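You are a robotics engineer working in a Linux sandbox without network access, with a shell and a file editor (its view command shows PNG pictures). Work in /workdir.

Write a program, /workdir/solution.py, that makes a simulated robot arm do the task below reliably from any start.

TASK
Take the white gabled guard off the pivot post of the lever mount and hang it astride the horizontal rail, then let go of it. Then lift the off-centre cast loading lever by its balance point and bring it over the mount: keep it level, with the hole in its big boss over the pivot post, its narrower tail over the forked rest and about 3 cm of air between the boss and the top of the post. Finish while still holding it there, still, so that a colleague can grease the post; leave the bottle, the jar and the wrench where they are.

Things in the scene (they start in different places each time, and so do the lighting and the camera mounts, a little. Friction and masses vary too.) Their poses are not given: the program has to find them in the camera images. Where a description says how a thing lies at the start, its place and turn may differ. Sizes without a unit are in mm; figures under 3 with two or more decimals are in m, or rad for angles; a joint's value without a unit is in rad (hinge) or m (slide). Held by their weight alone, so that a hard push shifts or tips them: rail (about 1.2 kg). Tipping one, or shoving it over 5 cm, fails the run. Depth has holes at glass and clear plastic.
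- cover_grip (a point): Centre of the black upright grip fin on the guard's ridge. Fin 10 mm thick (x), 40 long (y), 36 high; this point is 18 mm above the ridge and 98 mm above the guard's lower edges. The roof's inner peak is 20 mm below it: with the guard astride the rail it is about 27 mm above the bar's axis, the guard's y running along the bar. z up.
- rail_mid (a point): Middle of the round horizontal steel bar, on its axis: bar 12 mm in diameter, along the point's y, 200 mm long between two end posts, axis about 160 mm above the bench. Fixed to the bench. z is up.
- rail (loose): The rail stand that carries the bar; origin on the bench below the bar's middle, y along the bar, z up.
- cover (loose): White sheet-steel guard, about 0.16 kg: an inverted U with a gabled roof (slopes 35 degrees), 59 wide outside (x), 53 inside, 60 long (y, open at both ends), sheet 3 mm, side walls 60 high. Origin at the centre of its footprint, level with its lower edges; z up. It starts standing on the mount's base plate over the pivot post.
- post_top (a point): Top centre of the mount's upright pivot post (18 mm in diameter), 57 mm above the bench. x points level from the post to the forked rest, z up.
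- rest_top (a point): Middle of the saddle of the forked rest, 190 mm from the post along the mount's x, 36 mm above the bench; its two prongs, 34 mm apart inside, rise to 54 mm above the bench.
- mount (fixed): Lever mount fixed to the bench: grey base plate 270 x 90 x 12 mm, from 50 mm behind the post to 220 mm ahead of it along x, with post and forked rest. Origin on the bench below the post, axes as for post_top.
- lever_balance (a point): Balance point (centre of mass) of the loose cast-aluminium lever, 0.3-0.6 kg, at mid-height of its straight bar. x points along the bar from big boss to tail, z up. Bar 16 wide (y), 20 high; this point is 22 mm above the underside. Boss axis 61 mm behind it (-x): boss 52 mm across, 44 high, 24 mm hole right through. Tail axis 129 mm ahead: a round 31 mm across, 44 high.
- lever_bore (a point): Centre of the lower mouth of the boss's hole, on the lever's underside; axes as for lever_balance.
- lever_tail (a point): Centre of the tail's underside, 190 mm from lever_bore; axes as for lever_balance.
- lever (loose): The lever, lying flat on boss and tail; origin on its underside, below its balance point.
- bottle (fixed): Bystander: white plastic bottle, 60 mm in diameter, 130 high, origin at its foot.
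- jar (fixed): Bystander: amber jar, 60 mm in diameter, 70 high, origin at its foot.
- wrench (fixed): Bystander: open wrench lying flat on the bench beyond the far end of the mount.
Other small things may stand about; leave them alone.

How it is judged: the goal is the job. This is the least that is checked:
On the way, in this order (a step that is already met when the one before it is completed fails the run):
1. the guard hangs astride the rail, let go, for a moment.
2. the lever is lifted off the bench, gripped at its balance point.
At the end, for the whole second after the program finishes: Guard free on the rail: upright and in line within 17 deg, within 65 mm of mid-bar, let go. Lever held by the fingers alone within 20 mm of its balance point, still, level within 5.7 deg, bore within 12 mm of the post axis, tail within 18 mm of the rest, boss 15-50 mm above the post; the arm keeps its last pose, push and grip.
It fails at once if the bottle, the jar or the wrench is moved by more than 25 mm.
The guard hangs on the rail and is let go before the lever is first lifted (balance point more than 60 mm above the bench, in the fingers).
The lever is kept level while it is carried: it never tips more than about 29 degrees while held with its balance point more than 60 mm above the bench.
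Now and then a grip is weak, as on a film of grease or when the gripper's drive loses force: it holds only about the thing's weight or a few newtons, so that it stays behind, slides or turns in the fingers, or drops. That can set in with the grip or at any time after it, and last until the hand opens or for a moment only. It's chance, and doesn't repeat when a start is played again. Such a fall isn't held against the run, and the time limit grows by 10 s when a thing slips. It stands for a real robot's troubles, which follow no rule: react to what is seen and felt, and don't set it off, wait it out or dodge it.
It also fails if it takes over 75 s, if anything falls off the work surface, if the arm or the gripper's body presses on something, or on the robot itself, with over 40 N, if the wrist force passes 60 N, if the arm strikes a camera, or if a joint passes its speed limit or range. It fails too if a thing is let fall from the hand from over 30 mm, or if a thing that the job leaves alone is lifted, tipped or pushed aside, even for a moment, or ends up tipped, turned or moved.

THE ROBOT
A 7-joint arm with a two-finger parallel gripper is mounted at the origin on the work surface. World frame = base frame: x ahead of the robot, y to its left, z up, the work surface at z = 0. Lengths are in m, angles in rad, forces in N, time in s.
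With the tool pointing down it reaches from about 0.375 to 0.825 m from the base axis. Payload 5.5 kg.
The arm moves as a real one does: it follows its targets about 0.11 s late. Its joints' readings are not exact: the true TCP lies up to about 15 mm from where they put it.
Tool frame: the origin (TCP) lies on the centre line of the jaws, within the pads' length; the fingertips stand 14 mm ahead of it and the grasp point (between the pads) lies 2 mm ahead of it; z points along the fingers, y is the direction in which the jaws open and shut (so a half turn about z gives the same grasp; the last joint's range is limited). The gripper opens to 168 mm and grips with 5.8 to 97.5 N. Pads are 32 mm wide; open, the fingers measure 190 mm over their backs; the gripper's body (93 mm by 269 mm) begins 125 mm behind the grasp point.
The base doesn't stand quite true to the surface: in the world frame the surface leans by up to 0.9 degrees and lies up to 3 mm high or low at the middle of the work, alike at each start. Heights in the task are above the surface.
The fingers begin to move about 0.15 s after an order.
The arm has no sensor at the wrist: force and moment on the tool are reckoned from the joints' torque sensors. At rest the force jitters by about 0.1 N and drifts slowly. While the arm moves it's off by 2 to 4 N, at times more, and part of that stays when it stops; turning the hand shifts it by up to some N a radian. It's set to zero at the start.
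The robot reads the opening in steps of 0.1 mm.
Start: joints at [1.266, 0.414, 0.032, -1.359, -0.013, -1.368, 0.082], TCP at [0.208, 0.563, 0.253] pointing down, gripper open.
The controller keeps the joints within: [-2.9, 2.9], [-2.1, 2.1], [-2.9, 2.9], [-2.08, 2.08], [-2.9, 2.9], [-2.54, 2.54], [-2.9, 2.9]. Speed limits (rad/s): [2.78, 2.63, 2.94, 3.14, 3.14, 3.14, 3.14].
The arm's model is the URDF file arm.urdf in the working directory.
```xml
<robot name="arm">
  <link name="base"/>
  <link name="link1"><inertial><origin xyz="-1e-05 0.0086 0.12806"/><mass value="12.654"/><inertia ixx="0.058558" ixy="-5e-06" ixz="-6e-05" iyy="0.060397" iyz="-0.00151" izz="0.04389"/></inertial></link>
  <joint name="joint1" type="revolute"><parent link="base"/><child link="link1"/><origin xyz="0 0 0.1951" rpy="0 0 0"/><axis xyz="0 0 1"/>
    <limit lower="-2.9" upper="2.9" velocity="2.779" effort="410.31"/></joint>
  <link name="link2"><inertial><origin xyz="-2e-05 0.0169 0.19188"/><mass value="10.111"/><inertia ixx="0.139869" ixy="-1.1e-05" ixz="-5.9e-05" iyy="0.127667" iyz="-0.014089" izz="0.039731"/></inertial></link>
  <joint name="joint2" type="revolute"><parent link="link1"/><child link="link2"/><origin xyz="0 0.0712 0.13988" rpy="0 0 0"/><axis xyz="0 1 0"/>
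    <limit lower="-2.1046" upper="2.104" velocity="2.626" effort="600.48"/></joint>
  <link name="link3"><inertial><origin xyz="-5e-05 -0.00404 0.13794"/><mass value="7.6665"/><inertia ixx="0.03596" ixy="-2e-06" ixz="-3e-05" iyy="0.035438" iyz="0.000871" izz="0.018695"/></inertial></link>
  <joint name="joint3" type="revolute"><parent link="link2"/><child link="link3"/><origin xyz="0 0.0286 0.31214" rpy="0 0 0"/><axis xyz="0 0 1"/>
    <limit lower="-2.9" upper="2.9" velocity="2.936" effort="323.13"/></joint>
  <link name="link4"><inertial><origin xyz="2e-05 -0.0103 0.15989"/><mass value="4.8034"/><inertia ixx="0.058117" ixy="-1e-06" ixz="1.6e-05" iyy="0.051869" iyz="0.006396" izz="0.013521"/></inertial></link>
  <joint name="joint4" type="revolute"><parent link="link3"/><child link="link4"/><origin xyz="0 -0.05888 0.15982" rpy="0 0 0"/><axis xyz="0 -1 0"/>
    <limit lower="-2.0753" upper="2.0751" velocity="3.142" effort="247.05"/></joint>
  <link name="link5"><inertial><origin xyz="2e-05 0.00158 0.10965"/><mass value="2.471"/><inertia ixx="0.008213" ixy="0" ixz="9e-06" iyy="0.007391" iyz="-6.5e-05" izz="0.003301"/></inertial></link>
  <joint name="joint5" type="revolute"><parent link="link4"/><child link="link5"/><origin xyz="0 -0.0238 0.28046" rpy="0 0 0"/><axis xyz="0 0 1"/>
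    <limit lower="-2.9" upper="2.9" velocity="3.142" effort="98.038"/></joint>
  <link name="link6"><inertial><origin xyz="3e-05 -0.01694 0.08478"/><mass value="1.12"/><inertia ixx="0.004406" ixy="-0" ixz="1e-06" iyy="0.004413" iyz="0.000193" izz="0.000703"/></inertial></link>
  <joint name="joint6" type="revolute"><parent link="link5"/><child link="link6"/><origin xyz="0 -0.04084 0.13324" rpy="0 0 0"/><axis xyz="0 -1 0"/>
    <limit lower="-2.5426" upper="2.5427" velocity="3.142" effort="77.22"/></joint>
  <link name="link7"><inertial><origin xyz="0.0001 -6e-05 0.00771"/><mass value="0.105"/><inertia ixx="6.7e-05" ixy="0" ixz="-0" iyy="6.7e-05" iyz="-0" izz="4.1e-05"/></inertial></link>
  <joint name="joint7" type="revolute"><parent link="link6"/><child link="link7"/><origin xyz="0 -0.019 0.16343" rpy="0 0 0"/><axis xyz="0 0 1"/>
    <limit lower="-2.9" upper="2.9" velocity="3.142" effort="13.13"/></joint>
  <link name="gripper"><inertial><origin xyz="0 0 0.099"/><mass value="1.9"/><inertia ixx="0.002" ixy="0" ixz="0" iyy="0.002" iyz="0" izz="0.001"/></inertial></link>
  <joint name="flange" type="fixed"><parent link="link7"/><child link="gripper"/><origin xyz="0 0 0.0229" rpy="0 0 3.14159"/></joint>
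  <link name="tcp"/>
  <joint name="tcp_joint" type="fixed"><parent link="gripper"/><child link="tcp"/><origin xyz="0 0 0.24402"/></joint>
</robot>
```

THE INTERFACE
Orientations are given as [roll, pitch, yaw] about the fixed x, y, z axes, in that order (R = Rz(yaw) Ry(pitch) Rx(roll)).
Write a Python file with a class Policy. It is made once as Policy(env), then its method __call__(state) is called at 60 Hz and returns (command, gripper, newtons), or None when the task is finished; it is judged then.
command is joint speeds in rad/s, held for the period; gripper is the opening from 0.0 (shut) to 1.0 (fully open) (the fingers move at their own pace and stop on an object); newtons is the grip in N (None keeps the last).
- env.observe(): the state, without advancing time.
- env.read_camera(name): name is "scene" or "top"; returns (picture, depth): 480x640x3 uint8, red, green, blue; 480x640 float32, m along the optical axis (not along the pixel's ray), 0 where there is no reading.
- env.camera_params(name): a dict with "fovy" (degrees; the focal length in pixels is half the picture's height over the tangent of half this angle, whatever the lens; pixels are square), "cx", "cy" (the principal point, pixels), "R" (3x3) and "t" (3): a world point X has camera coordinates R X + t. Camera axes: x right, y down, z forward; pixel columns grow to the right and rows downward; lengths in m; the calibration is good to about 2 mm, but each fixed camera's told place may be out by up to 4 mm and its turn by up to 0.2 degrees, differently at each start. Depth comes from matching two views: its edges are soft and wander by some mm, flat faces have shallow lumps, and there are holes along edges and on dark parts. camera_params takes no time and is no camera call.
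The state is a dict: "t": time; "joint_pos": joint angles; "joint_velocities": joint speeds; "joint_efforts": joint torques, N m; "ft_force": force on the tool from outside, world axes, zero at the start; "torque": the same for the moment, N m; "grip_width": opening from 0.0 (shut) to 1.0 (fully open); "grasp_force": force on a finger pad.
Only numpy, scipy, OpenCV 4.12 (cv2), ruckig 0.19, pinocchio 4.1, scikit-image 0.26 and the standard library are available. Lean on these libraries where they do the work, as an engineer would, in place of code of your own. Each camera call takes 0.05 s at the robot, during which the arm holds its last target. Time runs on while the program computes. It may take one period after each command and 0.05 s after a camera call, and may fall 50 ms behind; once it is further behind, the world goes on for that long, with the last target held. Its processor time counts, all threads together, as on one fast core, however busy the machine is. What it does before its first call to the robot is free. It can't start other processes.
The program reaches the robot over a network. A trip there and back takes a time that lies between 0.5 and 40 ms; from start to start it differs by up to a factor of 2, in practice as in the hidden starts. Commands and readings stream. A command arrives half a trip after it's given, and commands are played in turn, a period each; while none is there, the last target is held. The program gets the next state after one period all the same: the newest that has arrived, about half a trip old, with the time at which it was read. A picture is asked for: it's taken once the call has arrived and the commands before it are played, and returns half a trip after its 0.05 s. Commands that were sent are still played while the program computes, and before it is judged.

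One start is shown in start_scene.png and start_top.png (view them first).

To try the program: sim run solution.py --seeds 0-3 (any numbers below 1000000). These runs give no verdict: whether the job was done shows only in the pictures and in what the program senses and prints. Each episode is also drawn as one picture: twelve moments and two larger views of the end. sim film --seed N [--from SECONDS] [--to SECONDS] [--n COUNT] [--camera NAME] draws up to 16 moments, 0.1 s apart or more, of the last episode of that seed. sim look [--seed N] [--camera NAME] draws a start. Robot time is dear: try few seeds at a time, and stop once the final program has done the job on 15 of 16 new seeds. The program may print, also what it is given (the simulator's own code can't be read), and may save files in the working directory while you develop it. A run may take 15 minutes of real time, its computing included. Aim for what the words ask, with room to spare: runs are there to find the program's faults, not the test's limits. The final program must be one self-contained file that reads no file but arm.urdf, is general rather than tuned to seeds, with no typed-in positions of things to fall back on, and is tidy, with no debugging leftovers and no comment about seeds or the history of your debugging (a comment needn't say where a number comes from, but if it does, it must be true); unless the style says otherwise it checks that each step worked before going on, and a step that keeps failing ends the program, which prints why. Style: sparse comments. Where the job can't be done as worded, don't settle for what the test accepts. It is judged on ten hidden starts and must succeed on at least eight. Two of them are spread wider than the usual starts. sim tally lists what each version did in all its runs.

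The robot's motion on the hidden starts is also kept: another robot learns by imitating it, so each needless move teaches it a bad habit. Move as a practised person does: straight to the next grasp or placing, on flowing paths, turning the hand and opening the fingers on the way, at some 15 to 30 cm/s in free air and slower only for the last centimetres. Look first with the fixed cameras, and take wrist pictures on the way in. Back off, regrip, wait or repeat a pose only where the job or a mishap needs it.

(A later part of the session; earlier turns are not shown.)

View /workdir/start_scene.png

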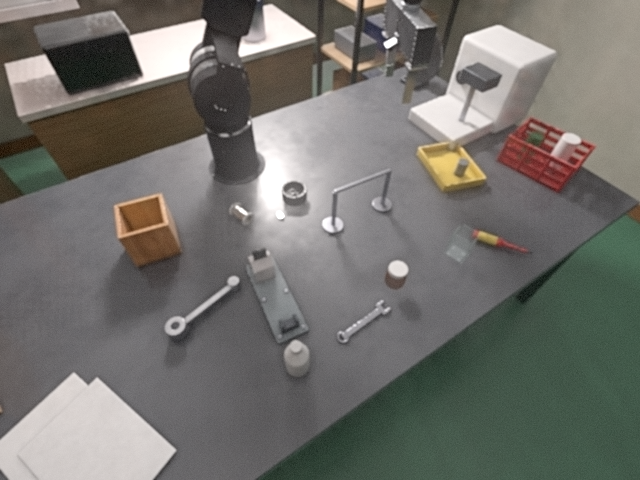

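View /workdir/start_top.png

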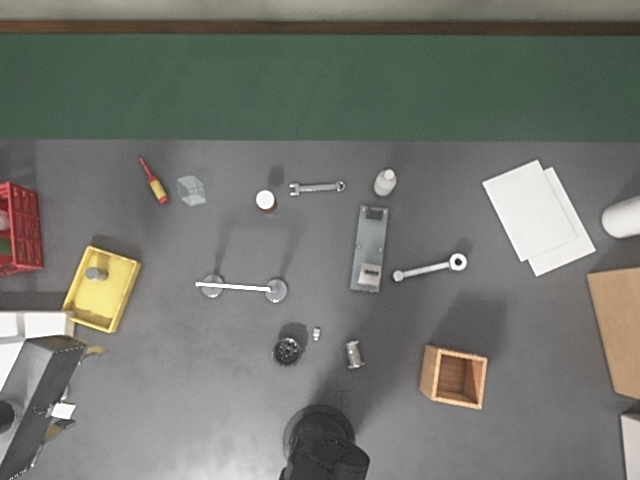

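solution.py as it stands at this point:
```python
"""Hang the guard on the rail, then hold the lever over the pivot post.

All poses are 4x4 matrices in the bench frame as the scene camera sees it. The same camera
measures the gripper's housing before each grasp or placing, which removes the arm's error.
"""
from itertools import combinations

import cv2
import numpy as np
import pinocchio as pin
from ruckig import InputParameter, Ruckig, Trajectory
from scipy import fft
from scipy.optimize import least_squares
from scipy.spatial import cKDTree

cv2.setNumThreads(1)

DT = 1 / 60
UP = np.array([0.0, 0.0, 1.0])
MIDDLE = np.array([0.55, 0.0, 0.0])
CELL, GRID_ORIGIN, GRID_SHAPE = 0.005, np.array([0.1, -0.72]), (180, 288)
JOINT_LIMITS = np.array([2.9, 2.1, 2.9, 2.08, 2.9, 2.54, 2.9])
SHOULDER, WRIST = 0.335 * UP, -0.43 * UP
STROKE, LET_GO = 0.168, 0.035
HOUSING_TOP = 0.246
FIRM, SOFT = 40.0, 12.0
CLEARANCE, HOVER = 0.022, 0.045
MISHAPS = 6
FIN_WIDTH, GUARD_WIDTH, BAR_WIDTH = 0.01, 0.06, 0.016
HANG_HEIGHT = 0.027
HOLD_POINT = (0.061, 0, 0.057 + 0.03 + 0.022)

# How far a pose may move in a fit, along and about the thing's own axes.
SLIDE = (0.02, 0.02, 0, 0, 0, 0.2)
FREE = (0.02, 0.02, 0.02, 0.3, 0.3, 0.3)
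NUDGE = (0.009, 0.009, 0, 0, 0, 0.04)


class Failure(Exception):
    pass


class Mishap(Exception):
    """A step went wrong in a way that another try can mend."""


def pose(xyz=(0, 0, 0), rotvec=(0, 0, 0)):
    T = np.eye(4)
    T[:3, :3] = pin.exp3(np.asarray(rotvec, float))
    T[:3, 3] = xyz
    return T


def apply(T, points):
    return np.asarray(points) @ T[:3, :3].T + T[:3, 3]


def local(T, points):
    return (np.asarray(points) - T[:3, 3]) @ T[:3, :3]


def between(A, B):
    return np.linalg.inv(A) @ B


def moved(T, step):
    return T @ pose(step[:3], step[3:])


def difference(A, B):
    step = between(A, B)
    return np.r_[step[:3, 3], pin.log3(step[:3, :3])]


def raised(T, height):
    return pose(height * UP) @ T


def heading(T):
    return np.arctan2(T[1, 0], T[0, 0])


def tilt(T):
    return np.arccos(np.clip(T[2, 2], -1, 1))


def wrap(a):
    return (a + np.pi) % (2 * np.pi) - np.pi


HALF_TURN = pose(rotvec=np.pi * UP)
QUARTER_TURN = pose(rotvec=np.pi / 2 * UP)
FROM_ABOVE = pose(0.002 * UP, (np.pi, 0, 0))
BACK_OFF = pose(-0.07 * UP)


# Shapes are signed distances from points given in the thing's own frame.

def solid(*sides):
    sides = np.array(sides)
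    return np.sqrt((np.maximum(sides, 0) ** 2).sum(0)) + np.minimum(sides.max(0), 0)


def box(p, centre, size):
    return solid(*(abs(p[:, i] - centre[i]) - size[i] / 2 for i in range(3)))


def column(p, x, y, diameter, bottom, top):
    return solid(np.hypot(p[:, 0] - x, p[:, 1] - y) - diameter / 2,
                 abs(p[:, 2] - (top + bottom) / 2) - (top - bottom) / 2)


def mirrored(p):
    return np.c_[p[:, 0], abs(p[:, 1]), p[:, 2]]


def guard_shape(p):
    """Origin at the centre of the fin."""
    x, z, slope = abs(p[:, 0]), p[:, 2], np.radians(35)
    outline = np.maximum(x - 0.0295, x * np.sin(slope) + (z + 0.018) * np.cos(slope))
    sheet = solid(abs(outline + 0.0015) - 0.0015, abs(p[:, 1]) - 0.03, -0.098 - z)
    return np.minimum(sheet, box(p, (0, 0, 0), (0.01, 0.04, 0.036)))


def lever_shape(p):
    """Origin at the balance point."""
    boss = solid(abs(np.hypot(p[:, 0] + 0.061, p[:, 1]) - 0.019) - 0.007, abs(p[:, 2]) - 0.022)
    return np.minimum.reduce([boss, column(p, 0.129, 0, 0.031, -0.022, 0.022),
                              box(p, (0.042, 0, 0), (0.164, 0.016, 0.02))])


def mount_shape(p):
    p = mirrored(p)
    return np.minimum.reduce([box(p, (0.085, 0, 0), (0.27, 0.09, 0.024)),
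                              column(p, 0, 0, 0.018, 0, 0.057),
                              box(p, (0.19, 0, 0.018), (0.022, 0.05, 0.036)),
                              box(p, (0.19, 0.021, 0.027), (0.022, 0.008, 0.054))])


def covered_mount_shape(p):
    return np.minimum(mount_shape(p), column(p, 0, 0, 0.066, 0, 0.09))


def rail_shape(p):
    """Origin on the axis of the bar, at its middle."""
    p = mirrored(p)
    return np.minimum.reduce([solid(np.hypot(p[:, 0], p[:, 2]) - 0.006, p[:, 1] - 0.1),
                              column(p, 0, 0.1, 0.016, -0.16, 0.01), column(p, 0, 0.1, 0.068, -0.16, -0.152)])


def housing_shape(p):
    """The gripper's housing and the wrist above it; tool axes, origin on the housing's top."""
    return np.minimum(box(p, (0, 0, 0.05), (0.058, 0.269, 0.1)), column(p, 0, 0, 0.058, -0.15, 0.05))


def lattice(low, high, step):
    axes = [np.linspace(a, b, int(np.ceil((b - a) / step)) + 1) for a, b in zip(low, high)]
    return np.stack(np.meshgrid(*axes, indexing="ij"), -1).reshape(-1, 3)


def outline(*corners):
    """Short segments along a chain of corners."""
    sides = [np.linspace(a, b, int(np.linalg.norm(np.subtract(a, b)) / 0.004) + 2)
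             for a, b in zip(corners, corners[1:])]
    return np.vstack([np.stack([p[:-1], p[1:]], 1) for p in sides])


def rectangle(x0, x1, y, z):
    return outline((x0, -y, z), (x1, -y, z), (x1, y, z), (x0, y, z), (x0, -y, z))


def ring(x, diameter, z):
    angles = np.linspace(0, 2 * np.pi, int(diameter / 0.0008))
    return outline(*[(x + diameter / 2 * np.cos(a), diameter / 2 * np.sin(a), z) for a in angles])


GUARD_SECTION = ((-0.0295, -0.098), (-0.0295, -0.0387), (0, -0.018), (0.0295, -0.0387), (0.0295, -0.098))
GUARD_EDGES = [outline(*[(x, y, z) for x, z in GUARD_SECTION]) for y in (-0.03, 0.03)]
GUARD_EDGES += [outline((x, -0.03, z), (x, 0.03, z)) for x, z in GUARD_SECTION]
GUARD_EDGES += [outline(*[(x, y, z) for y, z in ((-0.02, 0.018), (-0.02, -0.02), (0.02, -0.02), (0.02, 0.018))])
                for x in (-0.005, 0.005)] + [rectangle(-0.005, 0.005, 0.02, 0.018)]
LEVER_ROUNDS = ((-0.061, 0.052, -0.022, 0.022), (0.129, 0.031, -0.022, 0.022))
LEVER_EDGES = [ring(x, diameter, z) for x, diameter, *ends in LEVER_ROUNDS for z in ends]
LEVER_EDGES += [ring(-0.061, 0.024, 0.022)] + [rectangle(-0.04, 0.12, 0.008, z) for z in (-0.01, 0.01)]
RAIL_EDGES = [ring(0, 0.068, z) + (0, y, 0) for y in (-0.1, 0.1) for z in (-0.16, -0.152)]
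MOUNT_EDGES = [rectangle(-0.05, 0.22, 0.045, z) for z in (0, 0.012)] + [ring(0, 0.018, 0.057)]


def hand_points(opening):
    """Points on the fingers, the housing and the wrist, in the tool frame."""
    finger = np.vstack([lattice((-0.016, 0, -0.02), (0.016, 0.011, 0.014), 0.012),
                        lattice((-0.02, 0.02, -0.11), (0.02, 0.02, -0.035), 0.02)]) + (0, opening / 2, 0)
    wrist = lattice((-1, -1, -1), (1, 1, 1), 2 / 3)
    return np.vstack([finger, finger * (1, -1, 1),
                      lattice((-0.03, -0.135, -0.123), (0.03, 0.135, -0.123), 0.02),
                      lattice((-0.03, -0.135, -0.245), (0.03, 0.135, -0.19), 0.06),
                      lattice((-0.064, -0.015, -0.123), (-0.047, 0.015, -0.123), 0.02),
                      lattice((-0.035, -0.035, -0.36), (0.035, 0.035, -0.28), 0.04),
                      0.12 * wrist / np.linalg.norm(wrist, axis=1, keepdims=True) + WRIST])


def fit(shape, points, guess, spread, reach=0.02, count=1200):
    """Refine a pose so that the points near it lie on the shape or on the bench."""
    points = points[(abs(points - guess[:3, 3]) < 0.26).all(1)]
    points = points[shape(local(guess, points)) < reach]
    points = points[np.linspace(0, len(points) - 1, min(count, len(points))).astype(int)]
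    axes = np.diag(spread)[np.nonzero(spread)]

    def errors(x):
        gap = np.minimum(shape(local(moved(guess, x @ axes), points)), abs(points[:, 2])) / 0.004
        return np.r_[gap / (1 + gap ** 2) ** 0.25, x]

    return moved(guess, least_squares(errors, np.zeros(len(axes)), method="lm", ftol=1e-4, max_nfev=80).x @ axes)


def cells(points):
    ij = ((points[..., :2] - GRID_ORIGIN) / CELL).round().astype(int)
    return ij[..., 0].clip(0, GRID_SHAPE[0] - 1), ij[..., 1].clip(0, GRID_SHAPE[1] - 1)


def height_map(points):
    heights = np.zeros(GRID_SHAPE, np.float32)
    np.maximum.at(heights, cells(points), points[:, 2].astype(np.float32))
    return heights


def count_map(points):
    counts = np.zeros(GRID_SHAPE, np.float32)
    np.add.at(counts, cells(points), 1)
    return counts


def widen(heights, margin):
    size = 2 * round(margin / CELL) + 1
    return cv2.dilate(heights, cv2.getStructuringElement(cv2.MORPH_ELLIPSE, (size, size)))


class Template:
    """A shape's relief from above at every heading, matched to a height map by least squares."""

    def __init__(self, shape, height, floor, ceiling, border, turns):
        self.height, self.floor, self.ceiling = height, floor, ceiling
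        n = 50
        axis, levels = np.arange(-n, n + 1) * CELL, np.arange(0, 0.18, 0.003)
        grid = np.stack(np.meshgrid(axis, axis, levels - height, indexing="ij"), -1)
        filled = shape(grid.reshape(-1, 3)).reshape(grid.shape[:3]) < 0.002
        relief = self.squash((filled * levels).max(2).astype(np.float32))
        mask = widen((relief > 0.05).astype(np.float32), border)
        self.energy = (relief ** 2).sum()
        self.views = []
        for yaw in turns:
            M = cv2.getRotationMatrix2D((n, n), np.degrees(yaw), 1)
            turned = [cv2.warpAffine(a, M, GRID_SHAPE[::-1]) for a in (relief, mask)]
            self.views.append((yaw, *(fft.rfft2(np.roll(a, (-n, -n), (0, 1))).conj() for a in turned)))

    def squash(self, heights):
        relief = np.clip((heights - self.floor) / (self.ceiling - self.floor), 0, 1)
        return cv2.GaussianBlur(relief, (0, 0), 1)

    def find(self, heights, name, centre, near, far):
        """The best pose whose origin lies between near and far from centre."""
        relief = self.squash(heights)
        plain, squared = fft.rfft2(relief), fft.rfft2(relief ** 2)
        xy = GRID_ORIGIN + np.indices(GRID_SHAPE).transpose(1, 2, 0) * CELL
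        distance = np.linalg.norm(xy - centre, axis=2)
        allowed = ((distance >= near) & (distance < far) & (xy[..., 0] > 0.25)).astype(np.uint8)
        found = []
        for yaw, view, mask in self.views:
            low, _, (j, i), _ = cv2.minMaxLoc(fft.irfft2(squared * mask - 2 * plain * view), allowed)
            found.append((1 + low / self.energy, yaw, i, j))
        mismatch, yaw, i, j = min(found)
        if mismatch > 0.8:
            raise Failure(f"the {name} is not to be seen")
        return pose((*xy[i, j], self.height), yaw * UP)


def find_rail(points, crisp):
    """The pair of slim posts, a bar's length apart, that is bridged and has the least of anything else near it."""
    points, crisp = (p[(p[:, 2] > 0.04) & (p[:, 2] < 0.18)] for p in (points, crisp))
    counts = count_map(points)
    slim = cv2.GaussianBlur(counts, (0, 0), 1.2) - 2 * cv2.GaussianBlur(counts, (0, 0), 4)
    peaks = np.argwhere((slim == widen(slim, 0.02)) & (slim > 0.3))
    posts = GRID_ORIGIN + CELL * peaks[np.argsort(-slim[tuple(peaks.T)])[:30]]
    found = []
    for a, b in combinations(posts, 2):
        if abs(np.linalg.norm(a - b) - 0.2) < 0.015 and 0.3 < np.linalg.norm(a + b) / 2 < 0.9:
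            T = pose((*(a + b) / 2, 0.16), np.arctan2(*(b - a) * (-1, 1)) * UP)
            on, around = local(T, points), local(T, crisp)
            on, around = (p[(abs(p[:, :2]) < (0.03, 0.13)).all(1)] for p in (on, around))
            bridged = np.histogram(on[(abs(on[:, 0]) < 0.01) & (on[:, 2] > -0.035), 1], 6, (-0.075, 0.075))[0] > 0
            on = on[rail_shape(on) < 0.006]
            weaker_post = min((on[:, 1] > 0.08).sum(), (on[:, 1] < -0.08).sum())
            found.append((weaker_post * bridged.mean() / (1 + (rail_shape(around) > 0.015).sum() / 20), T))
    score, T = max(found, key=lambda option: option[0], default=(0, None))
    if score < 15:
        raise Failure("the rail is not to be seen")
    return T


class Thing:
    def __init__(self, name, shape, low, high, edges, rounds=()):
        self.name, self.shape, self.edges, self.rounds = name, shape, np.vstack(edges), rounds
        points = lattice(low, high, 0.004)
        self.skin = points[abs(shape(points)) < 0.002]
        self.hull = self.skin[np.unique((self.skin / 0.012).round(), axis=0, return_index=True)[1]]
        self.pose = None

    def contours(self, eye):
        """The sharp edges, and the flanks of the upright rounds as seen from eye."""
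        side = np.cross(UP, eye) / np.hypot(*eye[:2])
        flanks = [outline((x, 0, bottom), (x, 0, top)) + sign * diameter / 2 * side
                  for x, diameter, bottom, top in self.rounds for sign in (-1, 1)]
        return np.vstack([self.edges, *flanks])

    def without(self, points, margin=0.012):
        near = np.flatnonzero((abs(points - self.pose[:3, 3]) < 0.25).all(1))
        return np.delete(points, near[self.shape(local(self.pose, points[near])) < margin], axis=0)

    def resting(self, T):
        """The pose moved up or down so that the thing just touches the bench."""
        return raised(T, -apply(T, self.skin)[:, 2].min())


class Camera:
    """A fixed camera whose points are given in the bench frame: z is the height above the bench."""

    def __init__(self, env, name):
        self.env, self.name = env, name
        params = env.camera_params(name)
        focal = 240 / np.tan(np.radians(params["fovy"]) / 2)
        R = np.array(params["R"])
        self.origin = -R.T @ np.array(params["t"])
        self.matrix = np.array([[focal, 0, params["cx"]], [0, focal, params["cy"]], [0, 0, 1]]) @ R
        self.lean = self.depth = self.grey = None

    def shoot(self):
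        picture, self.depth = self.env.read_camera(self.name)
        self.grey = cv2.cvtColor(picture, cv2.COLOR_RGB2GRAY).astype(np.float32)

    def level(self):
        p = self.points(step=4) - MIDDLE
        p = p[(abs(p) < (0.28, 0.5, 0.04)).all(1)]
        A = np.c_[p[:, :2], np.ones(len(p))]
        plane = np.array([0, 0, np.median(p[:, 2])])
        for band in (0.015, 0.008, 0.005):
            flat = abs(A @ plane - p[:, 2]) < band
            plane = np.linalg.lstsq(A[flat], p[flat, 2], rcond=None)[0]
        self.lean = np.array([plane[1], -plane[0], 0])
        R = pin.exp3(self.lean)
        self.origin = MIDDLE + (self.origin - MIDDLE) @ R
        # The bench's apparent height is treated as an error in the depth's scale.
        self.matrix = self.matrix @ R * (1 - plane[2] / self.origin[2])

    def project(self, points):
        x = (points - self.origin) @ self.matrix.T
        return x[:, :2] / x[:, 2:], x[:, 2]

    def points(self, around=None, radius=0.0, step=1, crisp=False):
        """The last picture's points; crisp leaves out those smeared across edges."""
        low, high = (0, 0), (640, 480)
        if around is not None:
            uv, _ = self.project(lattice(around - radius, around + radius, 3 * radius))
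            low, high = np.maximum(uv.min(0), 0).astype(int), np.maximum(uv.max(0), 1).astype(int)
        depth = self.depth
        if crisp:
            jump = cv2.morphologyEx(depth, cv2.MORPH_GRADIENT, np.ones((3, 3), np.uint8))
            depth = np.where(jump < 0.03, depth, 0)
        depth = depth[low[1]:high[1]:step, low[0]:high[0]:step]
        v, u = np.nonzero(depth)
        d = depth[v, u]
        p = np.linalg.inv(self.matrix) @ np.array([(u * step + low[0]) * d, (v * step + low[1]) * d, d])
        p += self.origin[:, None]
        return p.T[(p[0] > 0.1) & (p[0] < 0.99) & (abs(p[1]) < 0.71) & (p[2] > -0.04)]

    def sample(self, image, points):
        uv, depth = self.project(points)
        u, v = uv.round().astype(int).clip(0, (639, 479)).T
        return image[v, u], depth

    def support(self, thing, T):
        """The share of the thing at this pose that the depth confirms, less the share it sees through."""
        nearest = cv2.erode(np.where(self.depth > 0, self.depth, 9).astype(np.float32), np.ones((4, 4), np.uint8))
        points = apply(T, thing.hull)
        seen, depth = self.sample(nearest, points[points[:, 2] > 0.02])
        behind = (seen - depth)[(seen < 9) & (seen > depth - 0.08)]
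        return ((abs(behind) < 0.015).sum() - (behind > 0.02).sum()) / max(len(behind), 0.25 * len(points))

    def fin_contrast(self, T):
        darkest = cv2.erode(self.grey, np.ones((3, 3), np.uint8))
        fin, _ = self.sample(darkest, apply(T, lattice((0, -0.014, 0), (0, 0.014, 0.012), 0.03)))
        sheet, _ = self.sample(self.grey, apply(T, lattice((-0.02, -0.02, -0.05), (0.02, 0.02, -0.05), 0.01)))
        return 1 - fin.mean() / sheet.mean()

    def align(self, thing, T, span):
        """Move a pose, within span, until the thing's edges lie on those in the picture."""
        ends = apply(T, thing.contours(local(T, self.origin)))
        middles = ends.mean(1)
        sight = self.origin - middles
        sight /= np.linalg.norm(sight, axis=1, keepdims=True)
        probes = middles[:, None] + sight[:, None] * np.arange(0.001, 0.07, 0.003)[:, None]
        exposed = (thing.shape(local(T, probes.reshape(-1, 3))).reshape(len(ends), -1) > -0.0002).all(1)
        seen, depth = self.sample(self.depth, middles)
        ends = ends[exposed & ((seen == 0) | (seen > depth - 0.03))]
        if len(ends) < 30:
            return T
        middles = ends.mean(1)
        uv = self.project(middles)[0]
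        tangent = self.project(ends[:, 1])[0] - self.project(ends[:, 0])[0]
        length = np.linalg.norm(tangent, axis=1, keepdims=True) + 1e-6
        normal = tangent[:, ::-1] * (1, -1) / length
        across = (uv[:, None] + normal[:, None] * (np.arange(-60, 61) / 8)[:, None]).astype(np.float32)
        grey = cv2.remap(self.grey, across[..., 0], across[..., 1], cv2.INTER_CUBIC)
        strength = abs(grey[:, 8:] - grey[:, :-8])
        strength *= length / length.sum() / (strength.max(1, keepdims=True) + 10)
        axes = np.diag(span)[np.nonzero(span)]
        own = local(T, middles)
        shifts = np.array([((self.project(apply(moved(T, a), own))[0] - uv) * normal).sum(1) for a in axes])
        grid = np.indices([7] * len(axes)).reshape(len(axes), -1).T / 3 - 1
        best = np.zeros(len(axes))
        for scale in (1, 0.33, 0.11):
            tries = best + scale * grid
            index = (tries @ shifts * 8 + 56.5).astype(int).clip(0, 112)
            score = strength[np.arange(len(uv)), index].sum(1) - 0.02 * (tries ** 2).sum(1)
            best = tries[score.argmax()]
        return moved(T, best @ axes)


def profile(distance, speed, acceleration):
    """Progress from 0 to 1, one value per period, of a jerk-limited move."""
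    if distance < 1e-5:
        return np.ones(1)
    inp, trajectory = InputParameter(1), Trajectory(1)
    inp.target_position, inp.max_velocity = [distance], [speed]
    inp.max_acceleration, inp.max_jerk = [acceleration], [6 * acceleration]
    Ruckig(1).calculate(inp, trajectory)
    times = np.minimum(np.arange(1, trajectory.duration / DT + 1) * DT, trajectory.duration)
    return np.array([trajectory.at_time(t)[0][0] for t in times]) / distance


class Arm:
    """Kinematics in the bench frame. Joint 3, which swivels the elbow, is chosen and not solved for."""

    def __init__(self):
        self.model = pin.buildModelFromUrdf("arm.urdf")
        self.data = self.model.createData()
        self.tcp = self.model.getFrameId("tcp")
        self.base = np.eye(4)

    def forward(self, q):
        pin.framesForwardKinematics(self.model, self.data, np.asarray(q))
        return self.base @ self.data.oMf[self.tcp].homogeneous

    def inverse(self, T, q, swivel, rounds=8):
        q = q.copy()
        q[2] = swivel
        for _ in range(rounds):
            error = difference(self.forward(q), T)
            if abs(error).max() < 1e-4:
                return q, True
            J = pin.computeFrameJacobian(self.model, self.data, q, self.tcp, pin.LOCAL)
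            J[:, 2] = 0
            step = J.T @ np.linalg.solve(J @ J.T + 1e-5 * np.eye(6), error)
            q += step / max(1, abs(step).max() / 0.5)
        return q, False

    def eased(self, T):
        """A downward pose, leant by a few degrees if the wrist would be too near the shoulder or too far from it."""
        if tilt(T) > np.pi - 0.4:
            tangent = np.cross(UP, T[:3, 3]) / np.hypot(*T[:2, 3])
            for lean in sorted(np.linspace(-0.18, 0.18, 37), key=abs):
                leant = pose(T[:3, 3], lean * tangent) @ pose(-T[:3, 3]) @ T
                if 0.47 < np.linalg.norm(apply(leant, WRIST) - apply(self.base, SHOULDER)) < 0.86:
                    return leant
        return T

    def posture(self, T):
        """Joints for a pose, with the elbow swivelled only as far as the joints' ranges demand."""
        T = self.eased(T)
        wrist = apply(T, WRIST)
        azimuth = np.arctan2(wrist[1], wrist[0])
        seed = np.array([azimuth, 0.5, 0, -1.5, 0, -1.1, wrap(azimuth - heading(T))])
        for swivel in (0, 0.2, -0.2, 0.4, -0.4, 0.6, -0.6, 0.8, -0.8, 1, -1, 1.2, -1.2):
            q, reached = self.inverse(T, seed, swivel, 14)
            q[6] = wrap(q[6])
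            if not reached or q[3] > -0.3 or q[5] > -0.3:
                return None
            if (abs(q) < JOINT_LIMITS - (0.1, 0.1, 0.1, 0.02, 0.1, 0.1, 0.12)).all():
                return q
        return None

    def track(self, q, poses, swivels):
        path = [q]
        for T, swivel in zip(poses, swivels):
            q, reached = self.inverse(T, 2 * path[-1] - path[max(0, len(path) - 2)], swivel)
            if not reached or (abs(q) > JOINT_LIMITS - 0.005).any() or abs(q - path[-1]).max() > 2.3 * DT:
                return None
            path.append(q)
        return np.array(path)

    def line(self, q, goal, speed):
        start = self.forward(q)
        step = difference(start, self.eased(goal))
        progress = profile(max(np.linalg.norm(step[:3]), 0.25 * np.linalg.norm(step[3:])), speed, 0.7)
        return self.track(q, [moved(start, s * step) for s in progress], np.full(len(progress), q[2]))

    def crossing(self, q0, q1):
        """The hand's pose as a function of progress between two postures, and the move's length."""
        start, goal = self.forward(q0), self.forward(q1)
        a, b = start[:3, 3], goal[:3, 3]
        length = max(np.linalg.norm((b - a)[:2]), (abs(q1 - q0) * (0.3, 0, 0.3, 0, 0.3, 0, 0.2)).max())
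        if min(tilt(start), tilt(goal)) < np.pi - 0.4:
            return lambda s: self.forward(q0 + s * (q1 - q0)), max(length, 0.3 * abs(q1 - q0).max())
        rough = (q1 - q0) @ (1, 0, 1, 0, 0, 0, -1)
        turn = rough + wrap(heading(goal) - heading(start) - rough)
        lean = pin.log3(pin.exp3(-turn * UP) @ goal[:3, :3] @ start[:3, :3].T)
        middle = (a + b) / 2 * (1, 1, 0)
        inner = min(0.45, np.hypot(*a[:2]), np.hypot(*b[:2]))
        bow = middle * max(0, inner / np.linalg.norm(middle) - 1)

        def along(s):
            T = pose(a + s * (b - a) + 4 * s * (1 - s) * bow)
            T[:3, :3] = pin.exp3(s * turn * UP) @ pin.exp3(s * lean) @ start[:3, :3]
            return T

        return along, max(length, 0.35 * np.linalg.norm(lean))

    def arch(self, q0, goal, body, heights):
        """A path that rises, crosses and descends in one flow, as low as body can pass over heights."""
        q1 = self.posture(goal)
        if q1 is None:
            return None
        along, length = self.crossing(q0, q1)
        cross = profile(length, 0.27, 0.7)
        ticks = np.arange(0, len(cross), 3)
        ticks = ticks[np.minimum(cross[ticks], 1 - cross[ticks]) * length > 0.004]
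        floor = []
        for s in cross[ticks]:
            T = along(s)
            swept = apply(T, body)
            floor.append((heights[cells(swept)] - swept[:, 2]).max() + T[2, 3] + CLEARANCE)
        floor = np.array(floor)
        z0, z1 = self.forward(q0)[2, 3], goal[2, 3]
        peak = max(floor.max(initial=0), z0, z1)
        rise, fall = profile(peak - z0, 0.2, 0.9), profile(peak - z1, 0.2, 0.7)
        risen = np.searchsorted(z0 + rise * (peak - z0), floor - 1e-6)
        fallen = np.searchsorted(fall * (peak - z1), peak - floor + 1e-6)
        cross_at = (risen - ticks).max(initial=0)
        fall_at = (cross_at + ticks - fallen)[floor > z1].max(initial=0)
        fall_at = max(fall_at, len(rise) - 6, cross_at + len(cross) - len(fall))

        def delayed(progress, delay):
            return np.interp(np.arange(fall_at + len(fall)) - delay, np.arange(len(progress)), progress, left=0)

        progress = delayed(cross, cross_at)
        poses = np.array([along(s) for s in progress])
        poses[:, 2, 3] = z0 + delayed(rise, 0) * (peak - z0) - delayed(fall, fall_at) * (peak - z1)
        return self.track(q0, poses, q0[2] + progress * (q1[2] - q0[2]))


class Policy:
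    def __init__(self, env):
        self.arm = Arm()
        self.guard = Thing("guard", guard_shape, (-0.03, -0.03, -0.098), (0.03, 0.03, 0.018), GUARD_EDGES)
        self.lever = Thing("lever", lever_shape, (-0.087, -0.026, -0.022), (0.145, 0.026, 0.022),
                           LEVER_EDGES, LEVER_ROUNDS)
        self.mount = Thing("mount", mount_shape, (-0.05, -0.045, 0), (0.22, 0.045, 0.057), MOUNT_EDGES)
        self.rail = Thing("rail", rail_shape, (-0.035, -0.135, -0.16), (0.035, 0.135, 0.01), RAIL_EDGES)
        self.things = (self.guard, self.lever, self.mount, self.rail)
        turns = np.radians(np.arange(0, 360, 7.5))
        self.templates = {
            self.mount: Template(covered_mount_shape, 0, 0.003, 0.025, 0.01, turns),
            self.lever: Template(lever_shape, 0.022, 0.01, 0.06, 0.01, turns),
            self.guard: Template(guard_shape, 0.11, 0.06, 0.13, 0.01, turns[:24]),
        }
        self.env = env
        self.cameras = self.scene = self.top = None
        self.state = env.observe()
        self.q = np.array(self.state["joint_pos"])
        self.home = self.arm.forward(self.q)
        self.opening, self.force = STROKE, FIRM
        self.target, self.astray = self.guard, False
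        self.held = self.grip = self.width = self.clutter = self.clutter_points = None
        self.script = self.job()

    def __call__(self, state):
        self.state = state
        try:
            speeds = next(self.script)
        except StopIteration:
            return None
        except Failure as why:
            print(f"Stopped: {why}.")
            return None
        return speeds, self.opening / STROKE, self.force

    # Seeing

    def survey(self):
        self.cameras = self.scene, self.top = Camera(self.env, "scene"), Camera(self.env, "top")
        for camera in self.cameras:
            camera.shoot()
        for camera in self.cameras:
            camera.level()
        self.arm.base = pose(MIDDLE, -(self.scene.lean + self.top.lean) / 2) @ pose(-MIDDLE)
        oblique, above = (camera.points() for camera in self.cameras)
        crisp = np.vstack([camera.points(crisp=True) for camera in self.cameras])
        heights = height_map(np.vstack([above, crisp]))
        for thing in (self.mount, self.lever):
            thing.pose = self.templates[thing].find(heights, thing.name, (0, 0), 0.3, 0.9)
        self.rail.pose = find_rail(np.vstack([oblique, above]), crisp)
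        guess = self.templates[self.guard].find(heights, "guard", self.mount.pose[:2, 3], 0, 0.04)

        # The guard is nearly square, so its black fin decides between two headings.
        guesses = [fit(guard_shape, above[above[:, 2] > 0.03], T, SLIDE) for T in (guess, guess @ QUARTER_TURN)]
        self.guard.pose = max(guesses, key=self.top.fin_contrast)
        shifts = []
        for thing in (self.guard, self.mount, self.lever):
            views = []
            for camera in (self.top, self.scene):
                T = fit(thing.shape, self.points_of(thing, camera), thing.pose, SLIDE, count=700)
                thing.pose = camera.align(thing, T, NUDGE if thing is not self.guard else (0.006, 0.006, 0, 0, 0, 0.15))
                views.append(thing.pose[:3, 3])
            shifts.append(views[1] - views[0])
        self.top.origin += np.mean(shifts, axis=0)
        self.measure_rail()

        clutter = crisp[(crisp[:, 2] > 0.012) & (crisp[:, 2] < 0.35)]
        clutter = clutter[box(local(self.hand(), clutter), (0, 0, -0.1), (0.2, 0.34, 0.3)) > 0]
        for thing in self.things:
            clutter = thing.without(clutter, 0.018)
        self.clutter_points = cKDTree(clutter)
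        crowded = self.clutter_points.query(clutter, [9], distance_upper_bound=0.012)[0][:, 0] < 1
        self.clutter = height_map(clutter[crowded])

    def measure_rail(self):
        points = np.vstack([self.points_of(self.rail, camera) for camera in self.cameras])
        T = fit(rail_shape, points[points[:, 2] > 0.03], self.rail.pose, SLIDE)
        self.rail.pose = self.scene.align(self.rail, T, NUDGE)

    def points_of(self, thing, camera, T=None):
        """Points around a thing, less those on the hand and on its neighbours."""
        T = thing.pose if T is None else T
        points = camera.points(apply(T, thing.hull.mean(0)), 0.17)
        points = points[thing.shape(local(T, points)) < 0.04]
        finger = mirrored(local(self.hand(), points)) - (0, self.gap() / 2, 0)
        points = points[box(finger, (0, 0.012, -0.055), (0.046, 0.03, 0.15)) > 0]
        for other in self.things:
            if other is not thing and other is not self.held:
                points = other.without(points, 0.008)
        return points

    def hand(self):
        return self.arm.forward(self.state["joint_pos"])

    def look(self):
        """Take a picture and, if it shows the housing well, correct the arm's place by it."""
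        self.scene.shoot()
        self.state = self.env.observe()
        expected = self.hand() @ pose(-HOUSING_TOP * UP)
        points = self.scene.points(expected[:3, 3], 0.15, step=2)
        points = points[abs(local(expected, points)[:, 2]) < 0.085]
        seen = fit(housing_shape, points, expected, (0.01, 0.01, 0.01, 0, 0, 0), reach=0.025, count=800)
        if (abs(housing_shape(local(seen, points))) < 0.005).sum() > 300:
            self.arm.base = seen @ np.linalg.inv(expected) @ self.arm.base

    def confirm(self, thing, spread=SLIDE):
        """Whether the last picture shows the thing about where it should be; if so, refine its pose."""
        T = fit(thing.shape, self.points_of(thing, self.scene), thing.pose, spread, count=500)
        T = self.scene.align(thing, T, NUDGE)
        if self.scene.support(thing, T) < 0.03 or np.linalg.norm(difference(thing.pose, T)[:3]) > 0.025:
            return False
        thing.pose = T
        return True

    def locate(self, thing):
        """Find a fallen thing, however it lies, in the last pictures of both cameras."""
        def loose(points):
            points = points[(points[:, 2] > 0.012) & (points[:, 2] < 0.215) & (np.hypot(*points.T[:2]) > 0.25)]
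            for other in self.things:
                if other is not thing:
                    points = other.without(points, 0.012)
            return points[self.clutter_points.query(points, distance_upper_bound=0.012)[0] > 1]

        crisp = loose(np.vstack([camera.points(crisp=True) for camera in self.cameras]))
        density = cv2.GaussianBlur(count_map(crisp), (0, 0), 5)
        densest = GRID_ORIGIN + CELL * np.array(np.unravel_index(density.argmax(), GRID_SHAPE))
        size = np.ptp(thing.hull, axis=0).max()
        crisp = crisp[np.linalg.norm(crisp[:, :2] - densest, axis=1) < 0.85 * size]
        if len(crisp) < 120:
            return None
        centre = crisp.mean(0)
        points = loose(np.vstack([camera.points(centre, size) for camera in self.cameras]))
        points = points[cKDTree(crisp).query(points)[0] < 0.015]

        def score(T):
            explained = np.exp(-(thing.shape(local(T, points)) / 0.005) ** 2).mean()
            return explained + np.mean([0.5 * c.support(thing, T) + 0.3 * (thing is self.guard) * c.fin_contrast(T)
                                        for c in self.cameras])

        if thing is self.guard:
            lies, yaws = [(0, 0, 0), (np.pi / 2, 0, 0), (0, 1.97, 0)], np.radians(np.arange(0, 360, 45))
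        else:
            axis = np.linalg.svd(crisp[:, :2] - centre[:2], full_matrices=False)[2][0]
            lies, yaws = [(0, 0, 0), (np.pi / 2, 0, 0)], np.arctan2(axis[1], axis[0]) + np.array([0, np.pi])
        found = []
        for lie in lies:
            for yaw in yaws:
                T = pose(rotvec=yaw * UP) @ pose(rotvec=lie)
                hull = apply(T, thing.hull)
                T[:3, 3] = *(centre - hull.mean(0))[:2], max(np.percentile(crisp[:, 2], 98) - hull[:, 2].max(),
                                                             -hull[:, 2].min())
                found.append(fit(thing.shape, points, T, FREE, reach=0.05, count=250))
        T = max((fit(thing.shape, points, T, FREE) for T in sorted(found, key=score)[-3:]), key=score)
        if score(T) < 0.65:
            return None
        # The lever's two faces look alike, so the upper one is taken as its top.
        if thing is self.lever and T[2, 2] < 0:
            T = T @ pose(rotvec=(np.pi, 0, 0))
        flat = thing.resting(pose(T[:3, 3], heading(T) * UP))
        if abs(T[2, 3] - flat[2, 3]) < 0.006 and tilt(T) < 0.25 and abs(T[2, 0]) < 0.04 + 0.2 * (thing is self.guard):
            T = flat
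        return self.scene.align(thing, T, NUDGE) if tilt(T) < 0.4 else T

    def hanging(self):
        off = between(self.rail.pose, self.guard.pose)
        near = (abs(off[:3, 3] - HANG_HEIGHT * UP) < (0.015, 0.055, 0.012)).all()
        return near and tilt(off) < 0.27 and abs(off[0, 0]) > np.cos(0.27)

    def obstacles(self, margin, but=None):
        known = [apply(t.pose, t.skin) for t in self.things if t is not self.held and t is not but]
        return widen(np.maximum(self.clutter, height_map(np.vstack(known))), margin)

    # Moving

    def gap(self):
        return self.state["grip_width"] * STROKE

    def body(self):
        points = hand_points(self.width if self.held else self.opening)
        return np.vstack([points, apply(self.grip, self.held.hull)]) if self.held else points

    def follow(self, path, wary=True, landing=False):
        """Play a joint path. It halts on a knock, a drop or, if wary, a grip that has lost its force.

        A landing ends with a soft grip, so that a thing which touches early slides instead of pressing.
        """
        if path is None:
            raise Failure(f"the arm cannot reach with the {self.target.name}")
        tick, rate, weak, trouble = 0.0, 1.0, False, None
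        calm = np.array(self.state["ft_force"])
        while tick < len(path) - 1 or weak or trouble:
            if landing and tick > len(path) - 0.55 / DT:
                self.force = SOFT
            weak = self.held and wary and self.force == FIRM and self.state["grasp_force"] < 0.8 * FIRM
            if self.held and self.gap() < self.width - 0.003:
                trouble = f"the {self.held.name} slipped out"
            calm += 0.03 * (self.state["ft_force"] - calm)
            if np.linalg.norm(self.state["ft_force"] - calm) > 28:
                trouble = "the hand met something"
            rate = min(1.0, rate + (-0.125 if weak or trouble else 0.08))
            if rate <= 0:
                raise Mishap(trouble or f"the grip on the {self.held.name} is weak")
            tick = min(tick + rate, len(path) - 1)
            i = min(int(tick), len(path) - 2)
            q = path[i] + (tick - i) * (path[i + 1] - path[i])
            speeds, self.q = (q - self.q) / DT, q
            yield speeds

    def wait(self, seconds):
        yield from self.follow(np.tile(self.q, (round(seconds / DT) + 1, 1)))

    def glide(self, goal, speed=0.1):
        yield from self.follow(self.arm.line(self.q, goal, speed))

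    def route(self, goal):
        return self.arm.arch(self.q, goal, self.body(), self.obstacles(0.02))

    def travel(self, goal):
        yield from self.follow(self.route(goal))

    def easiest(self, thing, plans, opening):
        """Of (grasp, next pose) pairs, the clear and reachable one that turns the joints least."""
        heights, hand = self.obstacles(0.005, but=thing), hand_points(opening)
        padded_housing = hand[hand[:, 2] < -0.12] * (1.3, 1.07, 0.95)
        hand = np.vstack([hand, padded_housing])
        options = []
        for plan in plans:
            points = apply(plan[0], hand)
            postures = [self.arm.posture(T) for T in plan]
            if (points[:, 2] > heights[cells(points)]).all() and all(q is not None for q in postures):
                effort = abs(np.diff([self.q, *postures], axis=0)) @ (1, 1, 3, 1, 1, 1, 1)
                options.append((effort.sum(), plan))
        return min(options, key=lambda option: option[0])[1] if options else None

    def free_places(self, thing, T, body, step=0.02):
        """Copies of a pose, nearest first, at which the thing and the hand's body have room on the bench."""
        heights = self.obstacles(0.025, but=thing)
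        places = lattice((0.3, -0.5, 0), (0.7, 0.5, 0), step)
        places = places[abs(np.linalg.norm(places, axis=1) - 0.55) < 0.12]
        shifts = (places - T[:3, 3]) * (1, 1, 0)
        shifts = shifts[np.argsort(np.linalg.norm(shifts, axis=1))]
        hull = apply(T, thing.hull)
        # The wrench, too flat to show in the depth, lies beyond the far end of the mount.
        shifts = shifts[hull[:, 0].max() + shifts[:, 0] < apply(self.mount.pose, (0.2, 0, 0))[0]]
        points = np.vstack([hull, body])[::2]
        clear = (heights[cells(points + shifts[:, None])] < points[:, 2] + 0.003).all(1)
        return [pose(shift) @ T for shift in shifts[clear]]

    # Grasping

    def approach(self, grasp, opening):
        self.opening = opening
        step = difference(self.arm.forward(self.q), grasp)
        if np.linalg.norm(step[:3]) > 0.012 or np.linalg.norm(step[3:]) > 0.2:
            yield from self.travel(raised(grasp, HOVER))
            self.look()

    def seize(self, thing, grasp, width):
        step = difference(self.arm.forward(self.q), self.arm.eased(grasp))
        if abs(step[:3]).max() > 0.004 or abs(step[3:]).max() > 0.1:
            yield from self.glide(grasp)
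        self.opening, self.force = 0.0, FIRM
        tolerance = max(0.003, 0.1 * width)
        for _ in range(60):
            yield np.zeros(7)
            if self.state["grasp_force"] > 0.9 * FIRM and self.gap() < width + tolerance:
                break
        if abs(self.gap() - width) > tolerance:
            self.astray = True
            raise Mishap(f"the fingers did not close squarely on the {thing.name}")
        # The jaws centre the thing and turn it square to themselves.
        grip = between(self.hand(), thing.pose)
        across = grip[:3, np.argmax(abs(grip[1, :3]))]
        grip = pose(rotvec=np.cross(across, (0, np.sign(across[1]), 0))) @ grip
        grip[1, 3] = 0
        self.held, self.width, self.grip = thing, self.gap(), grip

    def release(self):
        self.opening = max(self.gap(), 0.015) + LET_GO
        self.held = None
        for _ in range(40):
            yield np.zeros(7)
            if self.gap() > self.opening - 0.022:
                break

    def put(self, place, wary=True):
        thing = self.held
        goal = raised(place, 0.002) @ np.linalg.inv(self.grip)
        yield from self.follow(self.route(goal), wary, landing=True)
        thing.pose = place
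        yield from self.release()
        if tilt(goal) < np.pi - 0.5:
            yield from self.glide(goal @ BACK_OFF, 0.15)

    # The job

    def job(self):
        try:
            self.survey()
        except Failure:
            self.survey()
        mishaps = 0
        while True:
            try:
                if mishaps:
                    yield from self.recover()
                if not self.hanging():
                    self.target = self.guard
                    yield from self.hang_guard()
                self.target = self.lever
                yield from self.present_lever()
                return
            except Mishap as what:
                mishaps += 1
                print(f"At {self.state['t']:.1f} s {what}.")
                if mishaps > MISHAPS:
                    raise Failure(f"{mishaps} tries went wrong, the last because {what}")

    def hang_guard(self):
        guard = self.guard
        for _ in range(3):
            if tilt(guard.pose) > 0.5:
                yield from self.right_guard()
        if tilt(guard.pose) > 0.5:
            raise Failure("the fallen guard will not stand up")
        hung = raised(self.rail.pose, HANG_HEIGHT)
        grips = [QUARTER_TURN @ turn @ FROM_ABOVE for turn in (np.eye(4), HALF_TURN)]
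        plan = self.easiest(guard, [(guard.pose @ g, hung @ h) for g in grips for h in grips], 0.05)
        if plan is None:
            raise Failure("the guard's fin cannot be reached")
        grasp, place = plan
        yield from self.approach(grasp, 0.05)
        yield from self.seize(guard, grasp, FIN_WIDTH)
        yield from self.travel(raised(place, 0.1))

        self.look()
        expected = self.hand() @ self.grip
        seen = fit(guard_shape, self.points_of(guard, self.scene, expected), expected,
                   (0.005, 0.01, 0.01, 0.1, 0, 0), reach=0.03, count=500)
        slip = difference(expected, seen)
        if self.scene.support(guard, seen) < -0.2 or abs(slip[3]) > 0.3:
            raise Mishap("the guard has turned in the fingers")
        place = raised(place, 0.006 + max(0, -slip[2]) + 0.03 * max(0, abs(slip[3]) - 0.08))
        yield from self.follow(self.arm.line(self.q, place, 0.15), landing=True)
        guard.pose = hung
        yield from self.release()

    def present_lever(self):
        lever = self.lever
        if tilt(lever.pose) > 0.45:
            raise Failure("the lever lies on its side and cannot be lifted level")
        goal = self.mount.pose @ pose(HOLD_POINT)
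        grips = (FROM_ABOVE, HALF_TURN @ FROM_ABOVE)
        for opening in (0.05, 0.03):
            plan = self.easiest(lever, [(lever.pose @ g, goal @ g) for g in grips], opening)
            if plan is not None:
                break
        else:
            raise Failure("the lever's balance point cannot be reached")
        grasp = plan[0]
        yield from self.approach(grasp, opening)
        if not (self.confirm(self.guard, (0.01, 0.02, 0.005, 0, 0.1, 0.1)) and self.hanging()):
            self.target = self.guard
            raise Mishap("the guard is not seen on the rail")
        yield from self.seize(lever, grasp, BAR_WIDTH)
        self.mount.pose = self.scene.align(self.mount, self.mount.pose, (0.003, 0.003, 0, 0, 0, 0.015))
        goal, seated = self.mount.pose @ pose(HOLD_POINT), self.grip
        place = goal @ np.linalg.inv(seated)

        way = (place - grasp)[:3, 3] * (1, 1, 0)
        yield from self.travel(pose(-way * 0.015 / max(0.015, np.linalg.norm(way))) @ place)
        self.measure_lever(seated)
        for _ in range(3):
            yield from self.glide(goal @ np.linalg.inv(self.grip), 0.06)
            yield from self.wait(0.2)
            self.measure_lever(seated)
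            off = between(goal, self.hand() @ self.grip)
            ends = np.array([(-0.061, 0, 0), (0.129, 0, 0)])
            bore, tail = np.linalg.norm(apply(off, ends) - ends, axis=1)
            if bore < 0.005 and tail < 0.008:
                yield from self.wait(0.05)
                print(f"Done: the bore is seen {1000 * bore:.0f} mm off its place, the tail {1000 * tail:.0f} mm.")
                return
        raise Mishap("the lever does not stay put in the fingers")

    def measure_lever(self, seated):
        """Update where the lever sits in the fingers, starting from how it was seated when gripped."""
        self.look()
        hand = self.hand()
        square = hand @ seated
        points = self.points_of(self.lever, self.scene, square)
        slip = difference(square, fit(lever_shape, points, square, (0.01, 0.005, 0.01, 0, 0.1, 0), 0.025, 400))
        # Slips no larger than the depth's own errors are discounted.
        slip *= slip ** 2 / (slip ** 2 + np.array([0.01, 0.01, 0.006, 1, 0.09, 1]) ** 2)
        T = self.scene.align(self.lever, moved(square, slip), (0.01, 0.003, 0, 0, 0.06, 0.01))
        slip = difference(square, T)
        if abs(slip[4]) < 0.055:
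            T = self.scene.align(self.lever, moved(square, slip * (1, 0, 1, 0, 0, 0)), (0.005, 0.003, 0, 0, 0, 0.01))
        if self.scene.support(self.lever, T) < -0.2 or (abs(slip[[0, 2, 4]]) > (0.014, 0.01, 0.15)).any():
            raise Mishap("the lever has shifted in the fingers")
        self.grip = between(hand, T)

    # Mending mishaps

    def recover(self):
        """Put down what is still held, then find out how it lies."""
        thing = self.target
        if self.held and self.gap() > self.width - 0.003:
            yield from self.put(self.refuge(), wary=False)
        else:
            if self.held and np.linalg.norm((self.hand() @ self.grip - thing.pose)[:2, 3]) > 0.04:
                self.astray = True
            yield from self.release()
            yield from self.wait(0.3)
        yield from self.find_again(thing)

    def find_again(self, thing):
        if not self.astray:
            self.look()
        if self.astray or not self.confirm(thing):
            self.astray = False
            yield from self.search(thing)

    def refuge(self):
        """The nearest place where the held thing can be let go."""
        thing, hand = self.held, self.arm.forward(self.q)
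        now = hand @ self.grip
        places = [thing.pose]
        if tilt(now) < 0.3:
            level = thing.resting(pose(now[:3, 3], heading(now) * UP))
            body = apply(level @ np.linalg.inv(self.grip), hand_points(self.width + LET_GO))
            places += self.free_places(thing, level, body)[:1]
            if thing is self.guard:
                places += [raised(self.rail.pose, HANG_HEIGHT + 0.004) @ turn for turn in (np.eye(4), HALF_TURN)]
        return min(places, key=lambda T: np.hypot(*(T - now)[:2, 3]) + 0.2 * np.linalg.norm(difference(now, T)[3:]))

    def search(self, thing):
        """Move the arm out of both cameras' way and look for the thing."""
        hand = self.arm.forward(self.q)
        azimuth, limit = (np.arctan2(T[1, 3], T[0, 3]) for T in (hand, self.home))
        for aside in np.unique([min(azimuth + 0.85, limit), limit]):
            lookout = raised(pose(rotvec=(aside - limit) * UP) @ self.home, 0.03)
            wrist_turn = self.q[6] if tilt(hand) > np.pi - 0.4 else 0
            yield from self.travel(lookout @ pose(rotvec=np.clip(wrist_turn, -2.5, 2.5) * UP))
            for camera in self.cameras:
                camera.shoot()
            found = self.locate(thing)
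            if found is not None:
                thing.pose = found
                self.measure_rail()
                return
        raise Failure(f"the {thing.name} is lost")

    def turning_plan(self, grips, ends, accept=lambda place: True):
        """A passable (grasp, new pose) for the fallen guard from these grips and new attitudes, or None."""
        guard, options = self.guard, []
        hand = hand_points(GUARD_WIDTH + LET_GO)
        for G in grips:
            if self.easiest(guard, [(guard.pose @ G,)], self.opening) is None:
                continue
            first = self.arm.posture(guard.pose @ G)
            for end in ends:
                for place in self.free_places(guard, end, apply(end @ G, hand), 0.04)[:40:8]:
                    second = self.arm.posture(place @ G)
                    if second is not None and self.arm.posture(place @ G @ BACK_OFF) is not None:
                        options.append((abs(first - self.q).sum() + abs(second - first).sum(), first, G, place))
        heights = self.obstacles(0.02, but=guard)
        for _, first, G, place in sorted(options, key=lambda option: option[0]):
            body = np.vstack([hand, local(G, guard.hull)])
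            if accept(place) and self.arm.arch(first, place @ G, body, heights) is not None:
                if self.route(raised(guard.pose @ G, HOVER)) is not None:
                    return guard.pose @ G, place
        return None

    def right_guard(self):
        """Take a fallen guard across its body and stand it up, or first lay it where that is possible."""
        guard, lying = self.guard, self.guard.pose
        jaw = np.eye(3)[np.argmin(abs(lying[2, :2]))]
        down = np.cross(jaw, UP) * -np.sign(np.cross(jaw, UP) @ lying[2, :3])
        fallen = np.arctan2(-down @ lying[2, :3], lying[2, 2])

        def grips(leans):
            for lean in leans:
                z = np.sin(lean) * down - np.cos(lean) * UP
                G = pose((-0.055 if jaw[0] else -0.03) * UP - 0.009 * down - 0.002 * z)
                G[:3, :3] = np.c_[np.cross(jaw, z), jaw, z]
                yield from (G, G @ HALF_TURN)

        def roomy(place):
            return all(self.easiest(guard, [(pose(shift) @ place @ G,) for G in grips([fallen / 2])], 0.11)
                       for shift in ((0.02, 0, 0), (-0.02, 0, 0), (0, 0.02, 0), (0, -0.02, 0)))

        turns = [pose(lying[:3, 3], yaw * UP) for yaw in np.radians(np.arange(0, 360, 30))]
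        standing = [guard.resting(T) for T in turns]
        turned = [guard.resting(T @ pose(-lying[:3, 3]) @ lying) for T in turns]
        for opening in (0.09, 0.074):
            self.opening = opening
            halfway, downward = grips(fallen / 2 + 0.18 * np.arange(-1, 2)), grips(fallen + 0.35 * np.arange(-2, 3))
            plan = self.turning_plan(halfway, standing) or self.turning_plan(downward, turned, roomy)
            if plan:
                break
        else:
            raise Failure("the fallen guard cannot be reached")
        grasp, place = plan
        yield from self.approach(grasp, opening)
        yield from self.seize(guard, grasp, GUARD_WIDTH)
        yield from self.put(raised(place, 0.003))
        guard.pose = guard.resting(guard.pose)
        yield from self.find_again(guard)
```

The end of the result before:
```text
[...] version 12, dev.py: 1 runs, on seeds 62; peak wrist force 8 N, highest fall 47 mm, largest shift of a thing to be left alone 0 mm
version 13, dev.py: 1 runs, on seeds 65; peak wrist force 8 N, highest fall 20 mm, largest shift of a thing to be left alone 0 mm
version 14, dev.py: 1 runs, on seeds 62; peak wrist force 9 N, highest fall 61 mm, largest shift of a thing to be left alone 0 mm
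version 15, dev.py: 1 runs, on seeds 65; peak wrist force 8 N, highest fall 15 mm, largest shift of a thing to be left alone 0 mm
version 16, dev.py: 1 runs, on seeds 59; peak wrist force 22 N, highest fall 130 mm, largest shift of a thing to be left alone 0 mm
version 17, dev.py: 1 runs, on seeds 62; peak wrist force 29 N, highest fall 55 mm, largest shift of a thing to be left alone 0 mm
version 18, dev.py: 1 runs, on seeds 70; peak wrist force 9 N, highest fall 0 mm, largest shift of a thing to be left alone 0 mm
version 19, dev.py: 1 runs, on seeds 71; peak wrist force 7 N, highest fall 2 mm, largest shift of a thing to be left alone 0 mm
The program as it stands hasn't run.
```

```bash
cd /workdir && cp solution.py v3.py && python - <<'E'
s=open('solution.py').read()
s=s.replace("profile(length, 0.27, 0.7)","profile(length, 0.25, 0.7)")
s=s.replace("profile(peak - z0, 0.2, 0.9), profile(peak - z1, 0.2, 0.7)","profile(peak - z0, 0.17, 0.9), profile(peak - z1, 0.17, 0.7)")
s=s.replace("peak = max(floor.max(initial=0), z0, z1)","peak = max(floor.max(initial=0) + 0.008, z0, z1)")
open('solution.py','w').write(s)
E
diff v3.py solution.py; awk 'length>120' solution.py; time python t10.py 200 | tail -8
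```

```bash
cd /workdir && sim run solution.py --seeds 100-103
```

```text
533c533
<         cross = profile(length, 0.27, 0.7)
---
>         cross = profile(length, 0.25, 0.7)
543,544c543,544
<         peak = max(floor.max(initial=0), z0, z1)
<         rise, fall = profile(peak - z0, 0.2, 0.9), profile(peak - z1, 0.2, 0.7)
---
>         peak = max(floor.max(initial=0) + 0.008, z0, z1)
>         rise, fall = profile(peak - z0, 0.17, 0.9), profile(peak - z1, 0.17, 0.7)
Done: the bore is seen 0 mm off its place, the tail 0 mm.
Done: the bore is seen 0 mm off its place, the tail 0 mm.
Done: the bore is seen 0 mm off its place, the tail 0 mm.
Done: the bore is seen 0 mm off its place, the tail 0 mm.
Done: the bore is seen 0 mm off its place, the tail 0 mm.
Done: the bore is seen 0 mm off its place, the tail 0 mm.
Done: the bore is seen 0 mm off its place, the tail 0 mm.
bad 1 of 120 time 14.454621848739498 17.7

real	0m9.073s
user	0m9.862s
sys	0m0.162s
```

```text
seed 100: ran (17.2 s, 0.17 s of it while the program computed)
  peaks (forces smoothed over 0.04 s; joint_speed as a share of its limit): {'wrist_N': 5.7, 'joint_speed': 0.24}
  printed:
    Done: the bore is seen 3 mm off its place, the tail 3 mm.
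seed 101: ran (21.59 s, 0.15 s of it while the program computed)
  peaks (forces smoothed over 0.04 s; joint_speed as a share of its limit): {'wrist_N': 7.79, 'joint_speed': 0.42}
  printed:
    At 14.7 s the lever slipped out.
    Done: the bore is seen 2 mm off its place, the tail 2 mm.
seed 102: ran (17.42 s, 0.17 s of it while the program computed)
  peaks (forces smoothed over 0.04 s; joint_speed as a share of its limit): {'wrist_N': 6.85, 'joint_speed': 0.29}
  printed:
    Done: the bore is seen 2 mm off its place, the tail 2 mm.
seed 103: ran (17.59 s, 0.17 s of it while the program computed)
  peaks (forces smoothed over 0.04 s; joint_speed as a share of its limit): {'wrist_N': 5.65, 'joint_speed': 0.4}
  printed:
    Done: the bore is seen 1 mm off its place, the tail 1 mm.
seed 100 drawn, picture: /workdir/pics/film_79_100.png
seed 101 drawn, picture: /workdir/pics/film_79_101.png
seed 102 drawn, picture: /workdir/pics/film_79_102.png
seed 103 drawn, picture: /workdir/pics/film_79_103.png
4 run
```

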